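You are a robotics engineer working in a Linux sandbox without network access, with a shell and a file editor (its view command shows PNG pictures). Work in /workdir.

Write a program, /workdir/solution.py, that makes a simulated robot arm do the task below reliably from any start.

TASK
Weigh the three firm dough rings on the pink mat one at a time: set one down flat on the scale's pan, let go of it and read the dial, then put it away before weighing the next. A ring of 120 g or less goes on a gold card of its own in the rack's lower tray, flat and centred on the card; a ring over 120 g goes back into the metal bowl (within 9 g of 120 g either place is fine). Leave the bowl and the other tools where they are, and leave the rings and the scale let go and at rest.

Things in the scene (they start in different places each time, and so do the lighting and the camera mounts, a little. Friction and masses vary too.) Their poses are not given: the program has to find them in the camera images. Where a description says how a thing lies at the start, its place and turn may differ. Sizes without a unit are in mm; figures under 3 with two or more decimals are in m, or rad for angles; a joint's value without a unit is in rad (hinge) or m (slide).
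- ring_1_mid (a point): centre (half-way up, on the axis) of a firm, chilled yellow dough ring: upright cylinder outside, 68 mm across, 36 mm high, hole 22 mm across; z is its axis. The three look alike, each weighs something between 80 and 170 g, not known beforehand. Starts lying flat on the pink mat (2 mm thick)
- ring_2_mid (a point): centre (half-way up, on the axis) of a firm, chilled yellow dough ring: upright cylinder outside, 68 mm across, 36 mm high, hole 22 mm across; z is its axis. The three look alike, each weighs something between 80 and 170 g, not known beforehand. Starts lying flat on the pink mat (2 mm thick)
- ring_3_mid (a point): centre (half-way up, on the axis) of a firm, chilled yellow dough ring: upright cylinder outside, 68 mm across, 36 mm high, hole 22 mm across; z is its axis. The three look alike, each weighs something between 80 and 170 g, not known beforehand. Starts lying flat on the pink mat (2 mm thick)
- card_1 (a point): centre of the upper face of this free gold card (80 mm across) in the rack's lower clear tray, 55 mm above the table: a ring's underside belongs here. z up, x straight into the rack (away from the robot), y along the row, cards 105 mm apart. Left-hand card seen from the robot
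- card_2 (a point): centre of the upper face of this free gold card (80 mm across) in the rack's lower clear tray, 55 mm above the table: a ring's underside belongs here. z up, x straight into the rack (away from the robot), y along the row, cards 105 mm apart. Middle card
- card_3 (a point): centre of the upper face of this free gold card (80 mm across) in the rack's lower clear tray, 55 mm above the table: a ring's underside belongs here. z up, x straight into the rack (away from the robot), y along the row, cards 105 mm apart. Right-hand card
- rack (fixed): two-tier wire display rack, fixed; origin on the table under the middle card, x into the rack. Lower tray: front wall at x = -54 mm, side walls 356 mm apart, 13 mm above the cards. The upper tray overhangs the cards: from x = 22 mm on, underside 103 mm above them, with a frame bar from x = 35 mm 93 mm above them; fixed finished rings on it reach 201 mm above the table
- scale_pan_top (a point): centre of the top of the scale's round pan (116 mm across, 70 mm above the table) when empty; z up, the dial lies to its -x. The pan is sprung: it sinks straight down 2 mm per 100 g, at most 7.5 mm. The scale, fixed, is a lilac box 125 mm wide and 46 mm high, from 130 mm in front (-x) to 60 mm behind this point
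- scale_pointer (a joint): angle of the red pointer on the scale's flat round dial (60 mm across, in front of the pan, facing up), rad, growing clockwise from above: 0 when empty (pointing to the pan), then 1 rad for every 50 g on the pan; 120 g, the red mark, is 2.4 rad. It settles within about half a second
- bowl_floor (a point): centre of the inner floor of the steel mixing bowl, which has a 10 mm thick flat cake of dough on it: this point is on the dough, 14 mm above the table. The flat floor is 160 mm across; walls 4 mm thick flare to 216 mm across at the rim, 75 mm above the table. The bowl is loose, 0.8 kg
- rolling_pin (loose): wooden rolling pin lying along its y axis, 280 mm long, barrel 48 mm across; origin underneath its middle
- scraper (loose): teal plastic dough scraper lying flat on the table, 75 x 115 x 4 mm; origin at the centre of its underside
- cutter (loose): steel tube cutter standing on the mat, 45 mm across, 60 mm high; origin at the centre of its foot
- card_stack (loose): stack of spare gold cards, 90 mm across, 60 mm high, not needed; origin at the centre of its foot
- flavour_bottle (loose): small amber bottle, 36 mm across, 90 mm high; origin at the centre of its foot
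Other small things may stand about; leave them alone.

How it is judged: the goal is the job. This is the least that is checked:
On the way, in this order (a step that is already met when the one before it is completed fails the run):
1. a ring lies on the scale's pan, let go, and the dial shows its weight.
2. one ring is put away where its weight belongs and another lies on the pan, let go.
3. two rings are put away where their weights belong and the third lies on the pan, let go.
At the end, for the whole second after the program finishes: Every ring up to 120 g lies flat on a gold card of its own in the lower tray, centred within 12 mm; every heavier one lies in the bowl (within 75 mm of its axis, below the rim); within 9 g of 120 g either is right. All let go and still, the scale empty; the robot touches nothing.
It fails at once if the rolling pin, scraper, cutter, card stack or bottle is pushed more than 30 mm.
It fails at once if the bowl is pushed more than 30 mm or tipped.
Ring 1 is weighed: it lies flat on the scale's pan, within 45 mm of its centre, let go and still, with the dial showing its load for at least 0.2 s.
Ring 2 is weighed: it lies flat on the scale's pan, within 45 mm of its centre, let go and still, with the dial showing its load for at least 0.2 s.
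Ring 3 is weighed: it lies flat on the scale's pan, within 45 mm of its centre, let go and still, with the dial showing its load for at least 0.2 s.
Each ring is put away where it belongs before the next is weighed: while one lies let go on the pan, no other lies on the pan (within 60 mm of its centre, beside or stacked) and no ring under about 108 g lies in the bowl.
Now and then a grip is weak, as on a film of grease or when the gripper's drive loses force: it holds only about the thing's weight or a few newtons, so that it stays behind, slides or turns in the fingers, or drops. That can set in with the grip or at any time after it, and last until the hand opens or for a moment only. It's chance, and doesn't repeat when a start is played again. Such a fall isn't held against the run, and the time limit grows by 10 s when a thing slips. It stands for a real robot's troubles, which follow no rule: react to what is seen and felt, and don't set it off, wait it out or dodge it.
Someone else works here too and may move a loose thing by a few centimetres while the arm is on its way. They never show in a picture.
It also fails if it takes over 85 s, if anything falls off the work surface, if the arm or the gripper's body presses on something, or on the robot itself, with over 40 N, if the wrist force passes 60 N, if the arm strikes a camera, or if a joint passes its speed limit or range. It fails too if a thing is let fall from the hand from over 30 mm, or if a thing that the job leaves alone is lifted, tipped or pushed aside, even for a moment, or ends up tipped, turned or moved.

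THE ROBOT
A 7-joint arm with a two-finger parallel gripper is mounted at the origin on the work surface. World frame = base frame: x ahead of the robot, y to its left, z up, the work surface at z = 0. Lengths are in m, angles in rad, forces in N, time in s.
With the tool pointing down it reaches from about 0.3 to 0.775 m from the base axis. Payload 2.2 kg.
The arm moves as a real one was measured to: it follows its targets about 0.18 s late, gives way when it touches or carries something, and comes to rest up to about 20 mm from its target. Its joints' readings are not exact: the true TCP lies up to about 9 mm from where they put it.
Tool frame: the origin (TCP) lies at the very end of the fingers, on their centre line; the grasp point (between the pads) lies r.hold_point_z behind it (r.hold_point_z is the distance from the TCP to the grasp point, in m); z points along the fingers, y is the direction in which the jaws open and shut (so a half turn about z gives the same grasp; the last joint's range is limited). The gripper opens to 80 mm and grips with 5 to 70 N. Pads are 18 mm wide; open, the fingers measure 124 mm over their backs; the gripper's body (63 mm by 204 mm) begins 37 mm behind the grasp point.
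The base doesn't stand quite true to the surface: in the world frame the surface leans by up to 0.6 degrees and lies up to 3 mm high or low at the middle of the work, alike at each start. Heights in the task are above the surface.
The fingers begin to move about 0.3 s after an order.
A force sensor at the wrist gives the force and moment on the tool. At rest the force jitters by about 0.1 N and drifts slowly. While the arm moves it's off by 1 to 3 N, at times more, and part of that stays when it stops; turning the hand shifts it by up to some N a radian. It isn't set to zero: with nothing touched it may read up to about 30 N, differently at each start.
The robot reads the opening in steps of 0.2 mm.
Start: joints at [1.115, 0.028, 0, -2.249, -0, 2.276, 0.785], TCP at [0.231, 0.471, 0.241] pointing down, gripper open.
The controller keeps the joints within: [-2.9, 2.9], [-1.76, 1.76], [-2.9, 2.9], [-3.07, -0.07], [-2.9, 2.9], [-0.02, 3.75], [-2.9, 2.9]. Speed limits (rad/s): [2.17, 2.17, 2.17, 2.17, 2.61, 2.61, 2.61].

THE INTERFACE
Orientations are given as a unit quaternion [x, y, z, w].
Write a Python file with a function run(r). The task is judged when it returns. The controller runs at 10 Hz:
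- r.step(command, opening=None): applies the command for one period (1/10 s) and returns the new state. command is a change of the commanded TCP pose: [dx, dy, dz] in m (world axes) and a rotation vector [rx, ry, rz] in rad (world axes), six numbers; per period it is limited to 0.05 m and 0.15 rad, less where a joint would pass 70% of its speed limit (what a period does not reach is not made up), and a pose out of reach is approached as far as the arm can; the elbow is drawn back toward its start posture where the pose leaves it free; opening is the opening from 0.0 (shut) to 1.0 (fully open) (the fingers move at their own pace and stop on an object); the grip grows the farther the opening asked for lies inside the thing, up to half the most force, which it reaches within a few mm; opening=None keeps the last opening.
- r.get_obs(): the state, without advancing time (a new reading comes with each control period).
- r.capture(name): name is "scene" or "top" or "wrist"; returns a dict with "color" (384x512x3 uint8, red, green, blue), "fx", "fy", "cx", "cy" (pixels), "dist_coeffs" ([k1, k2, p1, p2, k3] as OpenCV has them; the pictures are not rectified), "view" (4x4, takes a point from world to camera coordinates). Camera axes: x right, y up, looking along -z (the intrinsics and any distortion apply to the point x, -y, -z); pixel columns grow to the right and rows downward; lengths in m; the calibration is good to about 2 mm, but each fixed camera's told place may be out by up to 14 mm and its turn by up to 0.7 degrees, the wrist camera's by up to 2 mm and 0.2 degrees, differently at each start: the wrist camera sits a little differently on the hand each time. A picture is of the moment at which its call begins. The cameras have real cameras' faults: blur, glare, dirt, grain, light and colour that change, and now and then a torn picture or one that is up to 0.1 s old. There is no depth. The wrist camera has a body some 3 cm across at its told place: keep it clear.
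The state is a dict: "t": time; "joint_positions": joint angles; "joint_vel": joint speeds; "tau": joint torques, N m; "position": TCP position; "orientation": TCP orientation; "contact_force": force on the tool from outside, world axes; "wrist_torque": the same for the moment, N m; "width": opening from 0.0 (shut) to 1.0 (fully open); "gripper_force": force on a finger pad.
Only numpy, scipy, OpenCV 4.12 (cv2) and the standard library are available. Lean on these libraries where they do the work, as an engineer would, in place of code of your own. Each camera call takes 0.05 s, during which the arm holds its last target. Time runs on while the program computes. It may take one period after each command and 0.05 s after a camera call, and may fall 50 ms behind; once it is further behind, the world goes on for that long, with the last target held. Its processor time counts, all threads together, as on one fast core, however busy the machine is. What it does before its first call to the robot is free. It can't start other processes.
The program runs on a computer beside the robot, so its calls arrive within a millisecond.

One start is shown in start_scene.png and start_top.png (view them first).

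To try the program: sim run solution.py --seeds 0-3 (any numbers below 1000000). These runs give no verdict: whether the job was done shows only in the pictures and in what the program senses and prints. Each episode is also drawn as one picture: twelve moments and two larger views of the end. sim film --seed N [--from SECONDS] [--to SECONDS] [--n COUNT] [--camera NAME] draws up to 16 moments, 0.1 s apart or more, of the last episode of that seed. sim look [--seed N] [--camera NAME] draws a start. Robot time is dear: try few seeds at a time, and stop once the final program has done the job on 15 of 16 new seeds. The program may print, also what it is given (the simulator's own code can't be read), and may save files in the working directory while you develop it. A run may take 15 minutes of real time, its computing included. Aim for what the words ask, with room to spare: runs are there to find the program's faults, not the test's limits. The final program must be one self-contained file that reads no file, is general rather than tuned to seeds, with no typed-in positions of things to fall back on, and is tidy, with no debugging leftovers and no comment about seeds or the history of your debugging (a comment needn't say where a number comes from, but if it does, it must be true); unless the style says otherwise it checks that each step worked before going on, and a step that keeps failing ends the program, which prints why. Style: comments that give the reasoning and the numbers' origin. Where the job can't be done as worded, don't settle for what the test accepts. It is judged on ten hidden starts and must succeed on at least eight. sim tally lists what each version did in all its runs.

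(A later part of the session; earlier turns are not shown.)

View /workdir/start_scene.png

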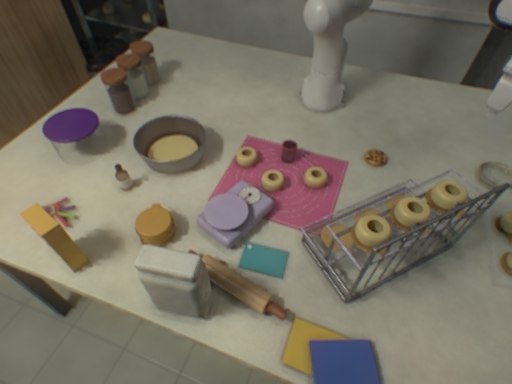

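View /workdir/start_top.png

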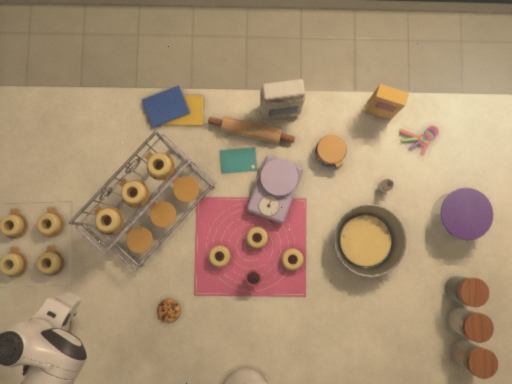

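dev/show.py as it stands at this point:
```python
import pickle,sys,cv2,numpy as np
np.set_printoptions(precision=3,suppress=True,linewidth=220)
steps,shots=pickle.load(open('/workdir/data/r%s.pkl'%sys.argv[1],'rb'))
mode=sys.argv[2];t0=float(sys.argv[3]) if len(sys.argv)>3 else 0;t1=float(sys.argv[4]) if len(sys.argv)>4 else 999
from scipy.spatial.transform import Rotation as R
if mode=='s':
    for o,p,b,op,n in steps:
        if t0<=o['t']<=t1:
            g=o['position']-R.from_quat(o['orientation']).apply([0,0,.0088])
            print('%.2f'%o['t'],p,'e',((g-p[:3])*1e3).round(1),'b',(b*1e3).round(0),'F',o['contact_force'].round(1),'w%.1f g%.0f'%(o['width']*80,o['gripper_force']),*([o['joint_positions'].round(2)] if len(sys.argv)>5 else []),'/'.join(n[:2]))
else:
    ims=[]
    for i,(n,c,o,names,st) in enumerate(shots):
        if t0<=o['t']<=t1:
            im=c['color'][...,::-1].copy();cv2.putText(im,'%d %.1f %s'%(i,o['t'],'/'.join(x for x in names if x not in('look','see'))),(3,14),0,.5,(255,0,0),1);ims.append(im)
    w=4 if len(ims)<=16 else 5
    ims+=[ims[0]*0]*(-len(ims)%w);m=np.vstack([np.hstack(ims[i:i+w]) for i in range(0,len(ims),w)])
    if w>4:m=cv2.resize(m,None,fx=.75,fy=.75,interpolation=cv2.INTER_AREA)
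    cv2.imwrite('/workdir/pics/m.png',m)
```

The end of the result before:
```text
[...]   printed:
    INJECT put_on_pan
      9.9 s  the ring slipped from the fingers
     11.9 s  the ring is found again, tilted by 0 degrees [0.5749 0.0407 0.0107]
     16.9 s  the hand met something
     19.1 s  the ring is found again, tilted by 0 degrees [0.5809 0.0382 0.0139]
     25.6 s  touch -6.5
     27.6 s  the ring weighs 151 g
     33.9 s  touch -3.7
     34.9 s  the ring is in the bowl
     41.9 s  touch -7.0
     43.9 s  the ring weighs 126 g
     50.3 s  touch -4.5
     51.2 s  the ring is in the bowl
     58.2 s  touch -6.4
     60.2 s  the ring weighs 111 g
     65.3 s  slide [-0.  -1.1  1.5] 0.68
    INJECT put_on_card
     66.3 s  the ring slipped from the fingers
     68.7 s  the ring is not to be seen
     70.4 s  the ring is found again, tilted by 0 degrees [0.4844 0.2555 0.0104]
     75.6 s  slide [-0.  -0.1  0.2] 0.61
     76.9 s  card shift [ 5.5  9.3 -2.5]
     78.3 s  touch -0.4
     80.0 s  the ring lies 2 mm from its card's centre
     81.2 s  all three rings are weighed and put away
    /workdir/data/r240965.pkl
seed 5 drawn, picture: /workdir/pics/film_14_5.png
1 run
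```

```bash
cd /workdir; python3 dev/show.py 240965 i 11 24; python3 dev/show.py 240965 s 14.5 17.2; wc -l solution.py; sed -n '/^# -* job/,$p' solution.py
```

View /workdir/pics/m.png

```text
14.54 [ 0.573  0.04   0.059 -1.465  0.   ] e [-0.6 -1.1 -5.9] b [ 8. -0. -1.] F [ 0.3 -6.7 -0.8] w80.0 g0 settle/grasp
14.64 [ 0.573  0.04   0.059 -1.465  0.   ] e [ 1.6 -0.7 -4.4] b [ 8. -0. -0.] F [ 0.8 -6.5 -1. ] w80.0 g0 settle/grasp
14.74 [ 0.573  0.04   0.059 -1.465  0.   ] e [ 2.8 -0.4 -3.6] b [ 7. -0.  0.] F [ 0.5 -6.4 -0.9] w80.0 g0 settle/grasp
14.89 [ 0.572  0.042  0.061 -1.465  0.   ] e [ 4.1 -2.1 -5.5] b [ 7. -0.  1.] F [ 0.2 -6.8 -0.6] w80.0 g0 grasp/pick_upright
14.99 [ 0.572  0.042  0.061 -1.465  0.   ] e [ 4.  -1.4 -5.5] b [ 6. -0.  1.] F [ 0.3 -6.5 -0.7] w80.0 g0 settle/grasp
15.09 [ 0.572  0.042  0.061 -1.465  0.   ] e [ 3.9 -0.3 -5.5] b [ 6. -0.  2.] F [ 0.2 -6.  -1.1] w80.0 g0 settle/grasp
15.19 [ 0.572  0.042  0.061 -1.465  0.   ] e [ 3.9  0.6 -5.5] b [ 5. -0.  2.] F [-0.3 -6.3 -1.1] w80.0 g0 settle/grasp
15.29 [ 0.572  0.042  0.061 -1.465  0.   ] e [ 4.   0.9 -5.2] b [ 4. -1.  5.] F [-0.1 -6.6 -1.4] w80.0 g0 settle/grasp
15.39 [ 0.572  0.042  0.061 -1.465  0.   ] e [ 4.5  0.9 -4.2] b [ 2. -1.  6.] F [ 0.4 -6.5 -2. ] w80.0 g0 settle/grasp
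15.49 [ 0.572  0.042  0.061 -1.465  0.   ] e [ 5.3  0.7 -2.6] b [ 1. -1.  7.] F [-0.2 -6.6 -1.4] w80.0 g0 settle/grasp
15.59 [ 0.572  0.042  0.061 -1.465  0.   ] e [ 6.   0.6 -1.1] b [-1. -1.  7.] F [ 0.3 -6.5 -1.4] w80.0 g0 settle/grasp
15.69 [ 0.572  0.042  0.061 -1.465  0.   ] e [ 6.2  0.4 -0.2] b [-3. -1.  7.] F [ 0.7 -6.8 -1.2] w80.0 g0 settle/grasp
15.79 [ 0.572  0.042  0.061 -1.465  0.   ] e [5.1 0.4 0.1] b [-4. -1.  7.] F [ 0.6 -6.6 -1.3] w80.0 g0 settle/grasp
15.89 [ 0.572  0.042  0.061 -1.465  0.   ] e [ 3.3  0.3 -0. ] b [-5. -2.  7.] F [ 0.2 -6.7 -1. ] w80.0 g0 settle/grasp
15.99 [ 0.572  0.042  0.057 -1.465  0.   ] e [1.4 0.3 3.4] b [-6. -2.  7.] F [ 0.3 -6.9 -1.1] w80.0 g0 move/grasp
16.09 [ 0.572  0.042  0.05  -1.465  0.   ] e [-0.2  0.3  9.7] b [-6. -2.  7.] F [ 0.7 -6.6 -0.5] w80.0 g0 move/grasp
16.19 [ 0.572  0.042  0.043 -1.465  0.   ] e [-2.4  0.2 15.2] b [-6. -2.  7.] F [ 0.8 -6.7 -1.6] w80.0 g0 move/grasp
16.29 [ 0.572  0.042  0.036 -1.465  0.   ] e [-4.5 -0.  19.9] b [-5. -2.  7.] F [ 0.9 -6.5 -0.9] w80.0 g0 move/grasp
16.39 [ 0.572  0.042  0.032 -1.465  0.   ] e [-5.6 -0.2 20.1] b [-4. -2.  5.] F [ 1.  -6.8 -0.8] w80.0 g0 move/grasp
16.49 [ 0.572  0.042  0.031 -1.465  0.   ] e [-4.4 -0.2 17. ] b [-3. -2.  2.] F [ 0.9 -6.4  6.2] w80.0 g4 move/grasp
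16.59 [ 0.572  0.042  0.036 -1.465  0.   ] e [-3.1 -0.  11.1] b [-2. -2. -0.] F [ 0.7 -6.1  5.5] w80.0 g3 move/grasp
16.69 [ 0.572  0.042  0.043 -1.465  0.   ] e [-2.9 -0.   4.1] b [-2. -2. -0.] F [ 0.3 -6.   5.6] w80.0 g3 move/grasp
16.79 [ 0.572  0.042  0.05  -1.465  0.   ] e [-2.7  0.  -2.8] b [-2. -2. -0.] F [-0.1 -6.5  4.5] w80.0 g2 move/grasp
16.89 [ 0.572  0.042  0.057 -1.465  0.   ] e [-2.5  0.1 -9.5] b [-2. -2. -0.] F [-0.6 -6.7  1.6] w80.0 g1 move/grasp
16.99 [ 0.571  0.042  0.07  -1.465  0.   ] e [ -1.7   0.2 -21. ] b [-2. -2. -0.] F [ 0.7 -6.4 -0.8] w80.0 g0 move/withdraw
17.09 [ 0.571  0.042  0.095 -1.465  0.   ] e [ -0.5   0.3 -42.5] b [-2. -2.  0.] F [ 0.6 -6.4 -1.5] w80.0 g0 move/withdraw
17.19 [ 0.57   0.042  0.119 -1.465  0.   ] e [  1.2   0.7 -55.3] b [-2. -2.  1.] F [ 1.2 -6.8 -3.6] w80.0 g0 move/withdraw
1205 solution.py
# --------------------------------------------------------------------------------------- job

def pose_at(point, yaw, lean=0.0, z=None):
    return np.r_[point[:2], point[2] if z is None else z, yaw, lean]


def reachable(yaw, point):
    return min(yaw, bearing(point) + MOST_LEFT)


class Job:
    def __init__(self, robot):
        self.arm = Arm(robot)
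        for _ in range(6):
            layout = survey(Picture(robot.capture("top")))
            if layout is not None:
                break
        else:
            raise GiveUp("the top camera does not show three rings, scale, bowl and cards")
        self.waiting, self.bowl, self.dial, self.scale_yaw, self.rack, self.rack_yaw = layout
        self.cutter = None
        self.colour = None              # of the dough, as the wrist camera sees it
        self.free_cards = [0, 1, -1]    # steps to the left of the middle card
        self.in_bowl = 0
        self.setbacks = 0
        # The ring being handled:
        self.ring = None                # its centre, as last seen
        self.tilt = np.zeros(3)         # rotation vector from lying flat
        self.home = None                # where it lay on the mat
        self.hang = None                # the grasp point from its underside, in the hand's level frame
        self.grams = None
        self.blocked = []               # turns of the hand with which picking it up failed

    def say(self, text):
        print(f"{self.arm.state['t']:5.1f} s  {text}")

    def setback(self, reason):
        self.say(reason)
        self.setbacks += 1
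        if self.setbacks > MOST_SETBACKS:
            raise GiveUp(f"too many setbacks, the last being: {reason}")

    # Places

    @property
    def pan(self):
        return self.dial + DIAL_TO_PAN * heading(self.scale_yaw) + UP * (PAN_Z - DIAL_Z)

    @property
    def pan_yaw(self):
        return reachable(self.scale_yaw, self.pan)

    def card(self, index=None):
        """Centre of a card; by default of the next free one."""
        index = self.free_cards[0] if index is None else index
        return self.rack + index * CARD_PITCH * heading(self.rack_yaw + np.pi / 2)

    def rack_facing(self, point):
        """Square to the rack, less up to 5 degrees if that spares joint 7."""
        return max(reachable(self.rack_yaw, point), self.rack_yaw - np.radians(5))

    @property
    def card_yaw(self):
        return self.rack_facing(self.card())

    def at_rack(self, point, margin=0.0):
        x, y, _ = local(point, self.rack, self.rack_yaw)
        return x > TRAY_FRONT - margin and abs(y) < TRAY_HALF + margin

    def before_rack(self, point):
        """The nearest place from which the hand can rise and turn clear of the upper tray."""
        depth = local(point, self.rack, self.rack_yaw)[0] - TRAY_FRONT + RACK_BERTH
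        return point - depth * heading(self.rack_yaw) if self.at_rack(point, RACK_BERTH) else point

    @property
    def flat(self):
        return np.linalg.norm(self.tilt) < 0.2

    @property
    def light(self):
        return self.grams is not None and self.grams <= LIMIT_GRAMS

    @property
    def heavy(self):
        return self.grams is not None and self.grams > LIMIT_GRAMS

    # Looking round

    def measure_rack(self):
        """The cards can only be seen whole while the hand is empty, so they are measured first."""
        spot = self.rack - (0.07 + 0.01 * self.setbacks) * heading(self.rack_yaw)
        self.arm.move(pose_at(spot, reachable(self.rack_yaw, spot), z=0.24))
        self.arm.settle(0.02, 0.02)

        def find(picture):
            plan = Plan(picture, self.rack, 0.11)
            place, _ = plan.peak(plan.contrast(picture.yellow, CARD_R, 0.02, 0.01), 0.05)
            return fit(picture, CARD_ROW, np.r_[place, 0, 0, self.rack_yaw],
                       (0.02, 0.02, 0.005, 0, 0, 0.05), 0.008, agreement=0.4)

        row = self.arm.see(find, "the row of cards")
        self.rack, self.rack_yaw = row[:3], row[5]

    def measure_mat(self):
        """Find the rings and the cutter; the rings also show how far out the top camera is."""
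        centre = np.mean(self.waiting, axis=0)
        yaw = bearing(centre)
        self.arm.move(pose_at(centre - 0.07 * heading(yaw), yaw - 0.2 * self.setbacks, z=0.24))
        self.arm.settle(0.02, 0.02)

        def find(picture):
            rings = find_rings(picture, centre, 0.18, 3)
            if len(rings) < 3:
                return None
            self.colour = np.median([ring_colours(picture, ring)[0] for ring in rings], axis=0)
            self.cutter = find_cutter(picture, centre, 0.22, rings)
            return rings

        rings = self.arm.see(find, "one of the rings")
        shifts = [min(rings, key=lambda ring: apart(ring, old)) - old for old in self.waiting]
        shift = at_height(np.median(shifts, axis=0), 0)
        self.waiting, self.dial, self.bowl = rings, self.dial + shift, self.bowl + shift

    def sight_ring(self, within):
        """Update the ring's place: it may have been moved, and it reads differently from here."""
        def find(picture):
            if not self.flat:
                pose = fit(picture, RING, np.r_[self.ring, self.tilt], (0.02, 0.02, 0.005, 0.05, 0.05, 0), 0.010,
                           agreement=0.5)
                return None if pose is None else pose[:3]
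            ring = track_ring(picture, self.ring, min(within, 0.03))
            rings = find_rings(picture, self.ring, within, 2) if ring is None else [ring]
            return next((ring for ring in rings
                         if all(apart(ring, other) > apart(ring, self.ring) for other in self.waiting)), None)

        self.ring = self.arm.see(find, "the ring")

    def sight_neighbours(self):
        picture = self.arm.look()
        for i, other in enumerate(self.waiting):
            found = [ring for ring in find_rings(picture, other, 0.05) if apart(ring, self.ring) > RING_R]
            self.waiting[i] = found[0] if found else other
        cutter = find_cutter(picture, self.ring, 0.16, [self.ring, *self.waiting])
        self.cutter = self.cutter if cutter is None else cutter

    # Picking up

    def room(self, ring, yaw):
        """The least gap between the open upright hand at this ring and the things round it."""
        things = [circle(RING_R) + other + UP * RING_H / 2 for other in self.waiting if other is not ring]
        things.append(circle(PAN_R) + self.pan)
        things.append(circle(BOWL_R, 96) + at_height(self.bowl, BOWL_H))
        if self.cutter is not None:
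            things.append(circle(CUTTER_R + 0.002) + self.cutter)
        for origin, turn, xs, half, z in (
                (self.pan, self.scale_yaw, (SCALE_FRONT, SCALE_BACK), SCALE_HALF, SCALE_H),
                (self.rack, self.rack_yaw, (TRAY_FRONT - 0.005, 0.06), TRAY_HALF + 0.005, CARD_Z + 0.013)):
            top = box(np.linspace(*xs, 12), np.linspace(-half, half, 24), (0,))
            things.append(placed(top, np.r_[origin[:2], z, 0, 0, turn]))
        points = np.vstack(things)
        gaps = np.full(np.shape(yaw), np.inf)
        x, y, z = (points - ring - UP * (GRIP_UPRIGHT - RING_H / 2)).T
        cos, sin = np.cos(yaw)[..., None], np.sin(yaw)[..., None]
        for (half_x, half_y), bottom in (((0.012, FINGERS_HALF), -0.009), (BODY_HALF, BODY_BEHIND)):
            outside = np.broadcast_arrays(abs(x * cos + y * sin) - half_x, abs(y * cos - x * sin) - half_y, bottom - z)
            gaps = np.minimum(gaps, np.linalg.norm(np.maximum(outside, 0), axis=0).min(axis=-1))
        return gaps

    def best_grasp(self, ring):
        """(room, yaw): up to 20 mm of room counts, then the least turning of the hand."""
        turns = np.arange(MOST_LEFT, MOST_LEFT - np.pi, -np.radians(5))
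        room = np.minimum(self.room(ring, bearing(ring) + turns), 0.020)
        for yaw in self.blocked:
            room[np.abs(np.sin(bearing(ring) + turns - yaw)) < 0.3] -= 0.015
        best = np.argmax(room - 0.003 * np.abs(turns))
        return room[best], bearing(ring) + turns[best]

    def grasp(self, yaw, lean):
        """From a place where the ring is in view: aim from just above it, close in and grip."""
        arm = self.arm
        rise = UP * ((GRIP_LEANING if lean or not self.flat else GRIP_UPRIGHT) - RING_H / 2)
        # This far back the fingertips are a centimetre above the ring, also if it stands on edge.
        back = -((0.040 if lean else 0.030) if self.flat else 0.052) * attitude(yaw, lean).apply(UP)
        for _ in range(3):
            arm.move(pose_at(self.ring + rise + back, yaw, lean), speed=0.022, blend=3)
            arm.settle()
            aim = self.ring
            self.sight_ring(0.045)
            if np.linalg.norm(self.ring - aim) < 0.012:
                break
        else:
            raise Setback("the ring does not stay in one place")
        # The open jaws leave 6 mm on each side of the ring, and the pads reach 9 mm fore and aft.
        miss = np.abs(local(self.ring + rise + back, arm.point, yaw))
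        if miss[1] > 0.003 or miss[0] > 0.007:
            arm.tick(pose_at(self.ring + rise + back, yaw, lean))
            arm.settle(0.0025, 0.006)
        arm.move(pose_at(self.ring + rise + 0.7 * back, yaw, lean), pose_at(self.ring + rise, yaw, lean),
                 speed=0.007, blend=2, knock=7)
        arm.grip()
        # Closing centres the ring between the jaws.
        self.hang = local(arm.point, self.ring - UP * RING_H / 2, yaw) * (1, 0, 1)

    def pick_upright(self):
        arm = self.arm
        height = max(0.125, self.ring[2] + 0.07)
        if self.flat:
            _, yaw = self.best_grasp(self.ring)
        else:
            # The jaws have to lie along the ring's one level diameter.
            most = bearing(self.ring) + MOST_LEFT
            yaw = most - (most - bearing(self.tilt) - np.pi / 2) % np.pi
        arm.move(pose_at(self.ring, yaw, z=height))
        arm.settle(0.02, 0.02)
        self.sight_ring(0.07)
        if self.flat:
            self.sight_neighbours()
            room, better = self.best_grasp(self.ring)
            if self.room(self.ring, np.array(yaw)) < min(room, 0.012) - 0.002:
                yaw = better
                arm.move(pose_at(self.ring, yaw, z=height))
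        try:
            self.grasp(yaw, 0.0)
        except Setback:
            self.blocked.append(yaw)
            raise

    def pick_before_rack(self):
        """Close in front of the rack only the leaning hand clears the lower tray."""
        yaw = self.rack_facing(self.ring)
        self.arm.move(pose_at(self.ring - 0.045 * heading(yaw), yaw, LEAN, z=0.11))
        self.arm.settle(0.02, 0.02)
        self.sight_ring(0.03)
        self.grasp(yaw, LEAN)

    # Carrying

    def carrying(self, underside, yaw, z=None):
        """The hand's pose that puts the held ring's underside at this place."""
        underside = underside if z is None else at_height(underside, z)
        return pose_at(underside + local(self.hang, 0, -yaw), yaw, self.arm.pose[4])

    def held_centre(self):
        return self.arm.point - local(self.hang, 0, -self.arm.pose[3]) + UP * RING_H / 2

    def lifted(self):
        """Poses that take the held ring up to carrying height, out of the rack if it is in it."""
        pose = self.arm.pose
        out = self.before_rack(pose[:3])
        high = pose_at(out, *pose[3:], z=max(pose[2], CARRY_Z + self.hang[2]))
        if not self.at_rack(pose[:3], RACK_BERTH):
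            return [high]
        if self.held_centre()[2] < self.rack[2]:
            return [pose_at(out + 0.006 * UP, *pose[3:]), high]
        z = self.rack[2] + 0.027 + self.hang[2]
        return [pose_at(pose[:3] - 0.010 * heading(pose[3]), *pose[3:], z=z), pose_at(out, *pose[3:], z=z), high]

    def check_hold(self):
        """Look how far the ring has slid down in the fingers, and allow for it.  Where it seems to
        lie off the middle of the jaws, that is the camera mount's error, and is allowed for too."""
        picture, expected, yaw = self.arm.look(), self.held_centre(), self.arm.pose[3]
        ways = 0.005 * np.array([UP, heading(yaw + np.pi / 2)])
        matches = [match(picture, RING, expected - drop * UP, ways, 0.004, 0.3) for drop in (0, 0.005, 0.010, 0.015)]
        # A ring that has not moved is much the likeliest, so a slide has to fit clearly better.
        ring, share = max(matches, key=lambda found: found[1] + 0.15 * (found is matches[0]))
        self.say(f"slide {np.round(1000 * local(ring, expected, yaw), 1)} {share:.2f}")
        if share > 0.45:
            self.hang -= local(ring, expected, yaw)

    def see_past_ring(self, find, what):
        def masked(picture):
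            picture.hide(1.1 * RING_SKIN + self.held_centre())
            return find(picture)

        return self.arm.see(masked, what)

    def put_down(self, place, yaw, overrun):
        self.arm.set_down(self.carrying(place, yaw), overrun)
        self.say(f"touch {1000 * (self.arm.point[2] - self.hang[2] - place[2]):.1f}")
        self.ring, self.tilt = self.held_centre(), np.zeros(3)
        self.arm.release()

    # Weighing

    def put_on_pan(self):
        arm, yaw = self.arm, self.pan_yaw
        arm.move(*self.lifted(), self.carrying(self.pan, yaw, CARRY_Z), self.carrying(self.pan + 0.016 * UP, yaw))
        arm.settle()
        self.put_down(self.pan, yaw, 0.020)
        self.ring[2] = self.pan[2] + RING_H / 2

    def weigh(self):
        """Back off to where dial and ring are both in view and read until the pointer stands still."""
        arm, yaw = self.arm, self.pan_yaw
        # A second try looks from a little higher, in case dirt or glare hid the dial.
        spot = self.pan - 0.032 * heading(yaw) + (0.075 + 0.025 * (self.setbacks % 2)) * UP
        arm.move(pose_at(spot, yaw), speed=0.022, blend=3)
        arm.settle()
        last = None
        for _ in range(10):
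            grams, self.dial, self.scale_yaw = arm.see(
                lambda picture: read_dial(picture, self.dial, self.scale_yaw), "the dial")
            if last is not None and abs(grams - last) < 1.5:
                break
            last = grams
            arm.wait(2)
        else:
            raise Setback("the pointer does not come to rest")
        self.sight_ring(0.05)
        # Rings weigh 80 to 170 g; anything else means that the ring is not wholly on the pan.
        if not 72 < grams < 178 or not self.on_pan():
            raise Setback(f"the ring does not lie properly on the pan (dial: {grams:.0f} g)")
        self.grams = grams
        self.say(f"the ring weighs {grams:.0f} g")

    def on_pan(self):
        return self.flat and apart(self.ring, self.pan) < 0.035

    # Putting away

    def put_on_card(self):
        arm, yaw = self.arm, self.card_yaw
        into = heading(yaw)
        if self.in_tray(self.held_centre()) and apart(arm.point, self.card()) < 0.035:
            arm.move(self.over_card(), speed=0.01, blend=2, knock=8)
            arm.settle()
            self.check_hold()
        else:
            arm.move(*self.lifted(), self.carrying(self.before_rack(self.card()), yaw, CARRY_Z))
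            arm.settle(0.02, 0.02)
            self.check_hold()
            arm.move(self.carrying(self.card() - 0.04 * into + 0.030 * UP, yaw), self.over_card(),
                     speed=0.017, blend=3, knock=8)
            arm.settle()
        card = self.see_past_ring(lambda picture: find_card(picture, self.card(), self.rack_yaw, 0.001), "the card")
        self.say(f"card shift {np.round(1000 * local(card, self.card(), yaw), 1)}")
        self.rack += card - self.card()
        arm.move(self.carrying(card + 0.011 * UP, yaw), speed=0.008, blend=2, knock=7)
        arm.settle(0.002, 0.003, 8)
        self.put_down(card, yaw, 0.010)
        self.ring[2] = card[2] + RING_H / 2

    def over_card(self):
        """The ring above the 13 mm front wall and short of the card, which shows the card's near
        edge and keeps the body clear of the upper tray while the hand is high."""
        return self.carrying(self.card() - 0.012 * heading(self.card_yaw) + 0.025 * UP, self.card_yaw)

    def centred_on_card(self):
        """Look at a ring in the lower tray from just behind it."""
        arm, yaw = self.arm, self.card_yaw
        view = pose_at(self.ring - 0.055 * attitude(yaw, LEAN).apply(UP), yaw, LEAN)
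        if not self.at_rack(arm.point):
            arm.move(pose_at(self.before_rack(view[:3]), yaw, LEAN))
        arm.move(view, speed=0.017, blend=3, knock=8)
        arm.settle()
        self.sight_ring(0.03)
        # Seen from the same place, ring and card share the arm's errors.  If the ring hides the
        # card's edge, the card's last measured place serves.
        picture = arm.look()
        picture.hide(1.05 * RING_SKIN + self.ring)
        card = find_card(picture, at_height(self.card(), self.ring[2] - RING_H / 2), self.rack_yaw, 0)
        miss = apart(self.ring, self.card() if card is None else card)
        self.say(f"the ring lies {1000 * miss:.0f} mm from its card's centre")
        return self.flat and miss <= CENTRED and abs(self.ring[2] - RING_H / 2 - self.rack[2]) < 0.008

    def put_in_bowl(self):
        arm = self.arm
        # Three places 120 degrees apart and 42 mm from the axis hold three rings side by side.
        # With the jaws along the wall the fingers stay clear of it and of the other rings.
        yaw = bearing(self.bowl) + np.radians((15, -45, -105))[self.in_bowl]
        side = 0.042 * heading(yaw) * (1, -1, 1)[self.in_bowl]
        arm.move(*self.lifted(), self.carrying(self.bowl, yaw, CARRY_Z + 0.015 * (self.setbacks % 2)))
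        arm.settle(0.02, 0.02)
        self.bowl = self.see_past_ring(lambda picture: find_bowl(picture, self.bowl), "the bowl")
        place = self.bowl + side
        arm.move(self.carrying(place, yaw, 0.08), self.carrying(place + 0.016 * UP, yaw), speed=0.018, blend=3, knock=7)
        arm.settle(0.004, 0.004, 6)
        # Held until it is felt on the floor, the ring is in the bowl for certain.
        self.put_down(place, yaw, 0.012)
        arm.move(pose_at(arm.pose, yaw, z=0.115), speed=0.025, blend=2)
        self.say("the ring is in the bowl")

    # Recovering

    def withdraw(self):
        """Open the hand and take it up to where it can move freely."""
        arm = self.arm
        arm.release()
        point, (yaw, lean) = arm.point, arm.pose[3:]
        if self.at_rack(point, RACK_BERTH):
            up = point - max(0.0, self.rack[2] + 0.065 - point[2]) * attitude(yaw, lean).apply(UP)
            out = self.before_rack(up)
            arm.move(pose_at(up, yaw, lean), pose_at(out, yaw, lean / 2, z=max(out[2], 0.135)), speed=0.025, blend=3)
        elif point[2] < 0.12:
            arm.move(pose_at(point, yaw, lean, z=0.13), speed=0.025, blend=2)

    def search(self, near):
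        """Find the ring after a slip or a failed step, first near that place, then round about."""
        arm = self.arm
        self.withdraw()
        radial, across = heading(bearing(near)), heading(bearing(near) + np.pi / 2)
        for offset, height in ((0, 0.20), (-0.1 * radial, 0.32), (0.2 * across, 0.32), (-0.2 * across, 0.32)):
            centre = at_height(near + offset, 0.04)
            spot = self.before_rack(centre - 0.03 * radial)
            yaw = reachable(self.rack_yaw, spot) if self.at_rack(centre, RACK_BERTH) else bearing(spot)
            arm.move(pose_at(spot, yaw, z=height))
            arm.settle(0.02, 0.02)
            found = self.stray_ring(arm.look(), centre, height)
            if found is not None:
                break
        else:
            raise Setback("the ring is not found")
        self.ring, self.tilt = found
        self.say(f"the ring is found again, tilted by {np.degrees(np.linalg.norm(self.tilt)):.0f} degrees {self.ring}")
        if not self.on_pan() and any(apart(self.ring, other) < 0.1 for other in self.waiting):
            self.grams = None       # it may have changed places with the other ring

    def stray_ring(self, picture, centre, within):
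        """A ring in view and in safe reach that is neither waiting on the mat nor already put away."""
        known = [self.card(k) + UP * RING_H / 2 for k in (0, 1, -1) if k not in self.free_cards]
        for other in known + self.waiting:
            ring = track_ring(picture, other, 0.018)
            if ring is not None:
                picture.hide(1.05 * RING_SKIN + ring)
        upper_tray = box((0.03, 0.15), (-TRAY_HALF, TRAY_HALF), (0.10, 0.15))
        picture.hide(placed(upper_tray, np.r_[self.rack, 0, 0, self.rack_yaw]))
        picture.hide(circle(CAKE_R + 0.01) + self.bowl)
        plan = Plan(picture, centre, within + 0.05, 0.003)
        likeness = -np.minimum(np.hypot(picture.yellow - self.colour[0], picture.red - self.colour[1]), 0.3)
        for place in plan.peaks(plan.contrast(likeness, RING_R - 0.002, 0.025, 0.018), 4, 0.04, 0.04, within):
            found = fit_fallen(picture, place, self.colour)
            if found is not None and self.within_reach(found[0]):
                return found
        return None

    def within_reach(self, ring):
        """Not behind or close beside the rack, nor under it, nor beyond the arm's reach."""
        if self.at_rack(ring, 0.0) or (self.at_rack(ring, 0.08) and local(ring, self.rack, self.rack_yaw)[0] > -0.03):
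            return self.in_tray(ring) and local(ring, self.rack, self.rack_yaw)[0] < 0.035
        return 0.3 < np.hypot(*ring[:2]) < 0.775 and 0 < ring[2] < 0.12

    def in_tray(self, ring):
        return self.at_rack(ring, 0.01) and -0.01 < ring[2] - self.rack[2] < 0.05

    def lay_flat(self):
        """Take a ring that was gripped on edge back to its place on the mat and tip it over."""
        arm = self.arm
        # Let go at less than atan(68 / 36) = 62 degrees, a ring falls on its face.  Leaning the
        # hand turns the ring by as much; toward its camera the hand can lean only so far.
        pitch = wrap(2 * (self.tilt @ heading(arm.pose[3] + np.pi / 2) + arm.pose[4])) / 2
        lean = 0.0 if abs(pitch) < 0.8 else (0.5 if 0 < pitch < 1.25 else -0.75)
        self.hang[2] = GRIP_LEANING - RING_H / 2 + np.hypot(RING_R, RING_H / 2)
        _, yaw = self.best_grasp(self.home)
        place = self.home - UP * RING_H / 2
        above, low = self.carrying(place, yaw, CARRY_Z - 0.02), self.carrying(place + 0.012 * UP, yaw)
        above[4] = low[4] = lean
        arm.move(*self.lifted(), above, low)
        arm.settle()
        self.put_down(place, yaw, 0.025)
        self.ring = self.home
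        self.withdraw()

    # The whole job

    def next_step(self):
        """Take the step that the ring's state calls for.  Returns True once it is put away."""
        arm = self.arm
        if arm.holding:
            leaning = arm.pose[4] > LEAN / 2
            if self.heavy and not leaning:
                self.put_in_bowl()
                self.in_bowl += 1
                return True
            if np.linalg.norm(self.tilt) > 0.8:
                self.lay_flat()
            elif self.light and leaning:
                self.put_on_card()
            else:
                self.put_on_pan()
        elif self.on_pan():
            if self.grams is None:
                self.weigh()
            else:
                arm.move(pose_at(self.ring, self.pan_yaw, arm.pose[4], z=self.ring[2] + 0.055), blend=2)
            self.grasp(self.pan_yaw, LEAN if self.light else 0.0)
        elif self.in_tray(self.ring):
            if self.centred_on_card():
                self.withdraw()
                self.free_cards.pop(0)
                return True
            self.setback("the ring does not lie flat and centred on its card")
            self.grasp(self.card_yaw, LEAN)
        elif self.flat and self.at_rack(self.ring, 0.07) and self.best_grasp(self.ring)[0] < 0.008:
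            self.pick_before_rack()
        else:
            self.pick_upright()
        return False

    def handle(self, ring):
        """Weigh one ring and put it away, finding it again whenever it is lost."""
        self.ring, self.home, self.tilt = ring, ring, np.zeros(3)
        self.grams, self.setbacks, self.blocked = None, 0, []
        lost_near = None
        while True:
            try:
                if lost_near is not None:
                    if self.heavy and apart(lost_near, self.bowl) < BOWL_R and self.fell_in_bowl():
                        self.in_bowl += 1
                        return
                    self.search(lost_near)
                    lost_near = None
                if self.next_step():
                    return
            except Slip as slip:
                self.setback(slip)
                self.arm.release()
                lost_near = slip.place
                if self.at_rack(slip.place, -0.025):
                    # Over a card it falls a few centimetres at most, and is best seen from close by.
                    self.ring, lost_near = at_height(slip.place, self.rack[2] + RING_H / 2), None
            except Setback as reason:
                self.setback(reason)
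                if not self.arm.holding and lost_near is None:
                    lost_near = self.ring

    def fell_in_bowl(self):
        """Whether the bowl holds one ring more than was put there, by the count of dark holes."""
        arm = self.arm
        self.withdraw()
        arm.move(pose_at(self.bowl, bearing(self.bowl), z=0.17))
        arm.settle(0.02, 0.02)
        picture = arm.look()
        bowl = find_bowl(picture, self.bowl)
        self.bowl = self.bowl if bowl is None else bowl
        plan = Plan(picture, self.bowl + UP * RING_H, 0.11)
        yellower, darker = (plan.contrast(image, HOLE_R, HOLE_R, 0.008) for image in (picture.yellow, -picture.light))
        holes = plan.peaks(np.minimum(yellower, darker), 3, 0.04, 0.1, 0.065)
        self.say(f"rings seen in the bowl: {len(holes)}")
        return len(holes) > self.in_bowl

    def run(self):
        for measure in (self.measure_rack, self.measure_mat):
            self.setbacks = 0
            while True:
                try:
                    measure()
                    break
                except Setback as reason:
                    self.setback(reason)
        while self.waiting:
            easiest = np.argmax([self.best_grasp(ring)[0] for ring in self.waiting])
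            self.handle(self.waiting.pop(easiest))
        self.arm.settle()
        self.say("all three rings are weighed and put away")


def run(r):
    try:
        Job(r).run()
    except GiveUp as reason:
        print(f"Stopped: {reason}")
```

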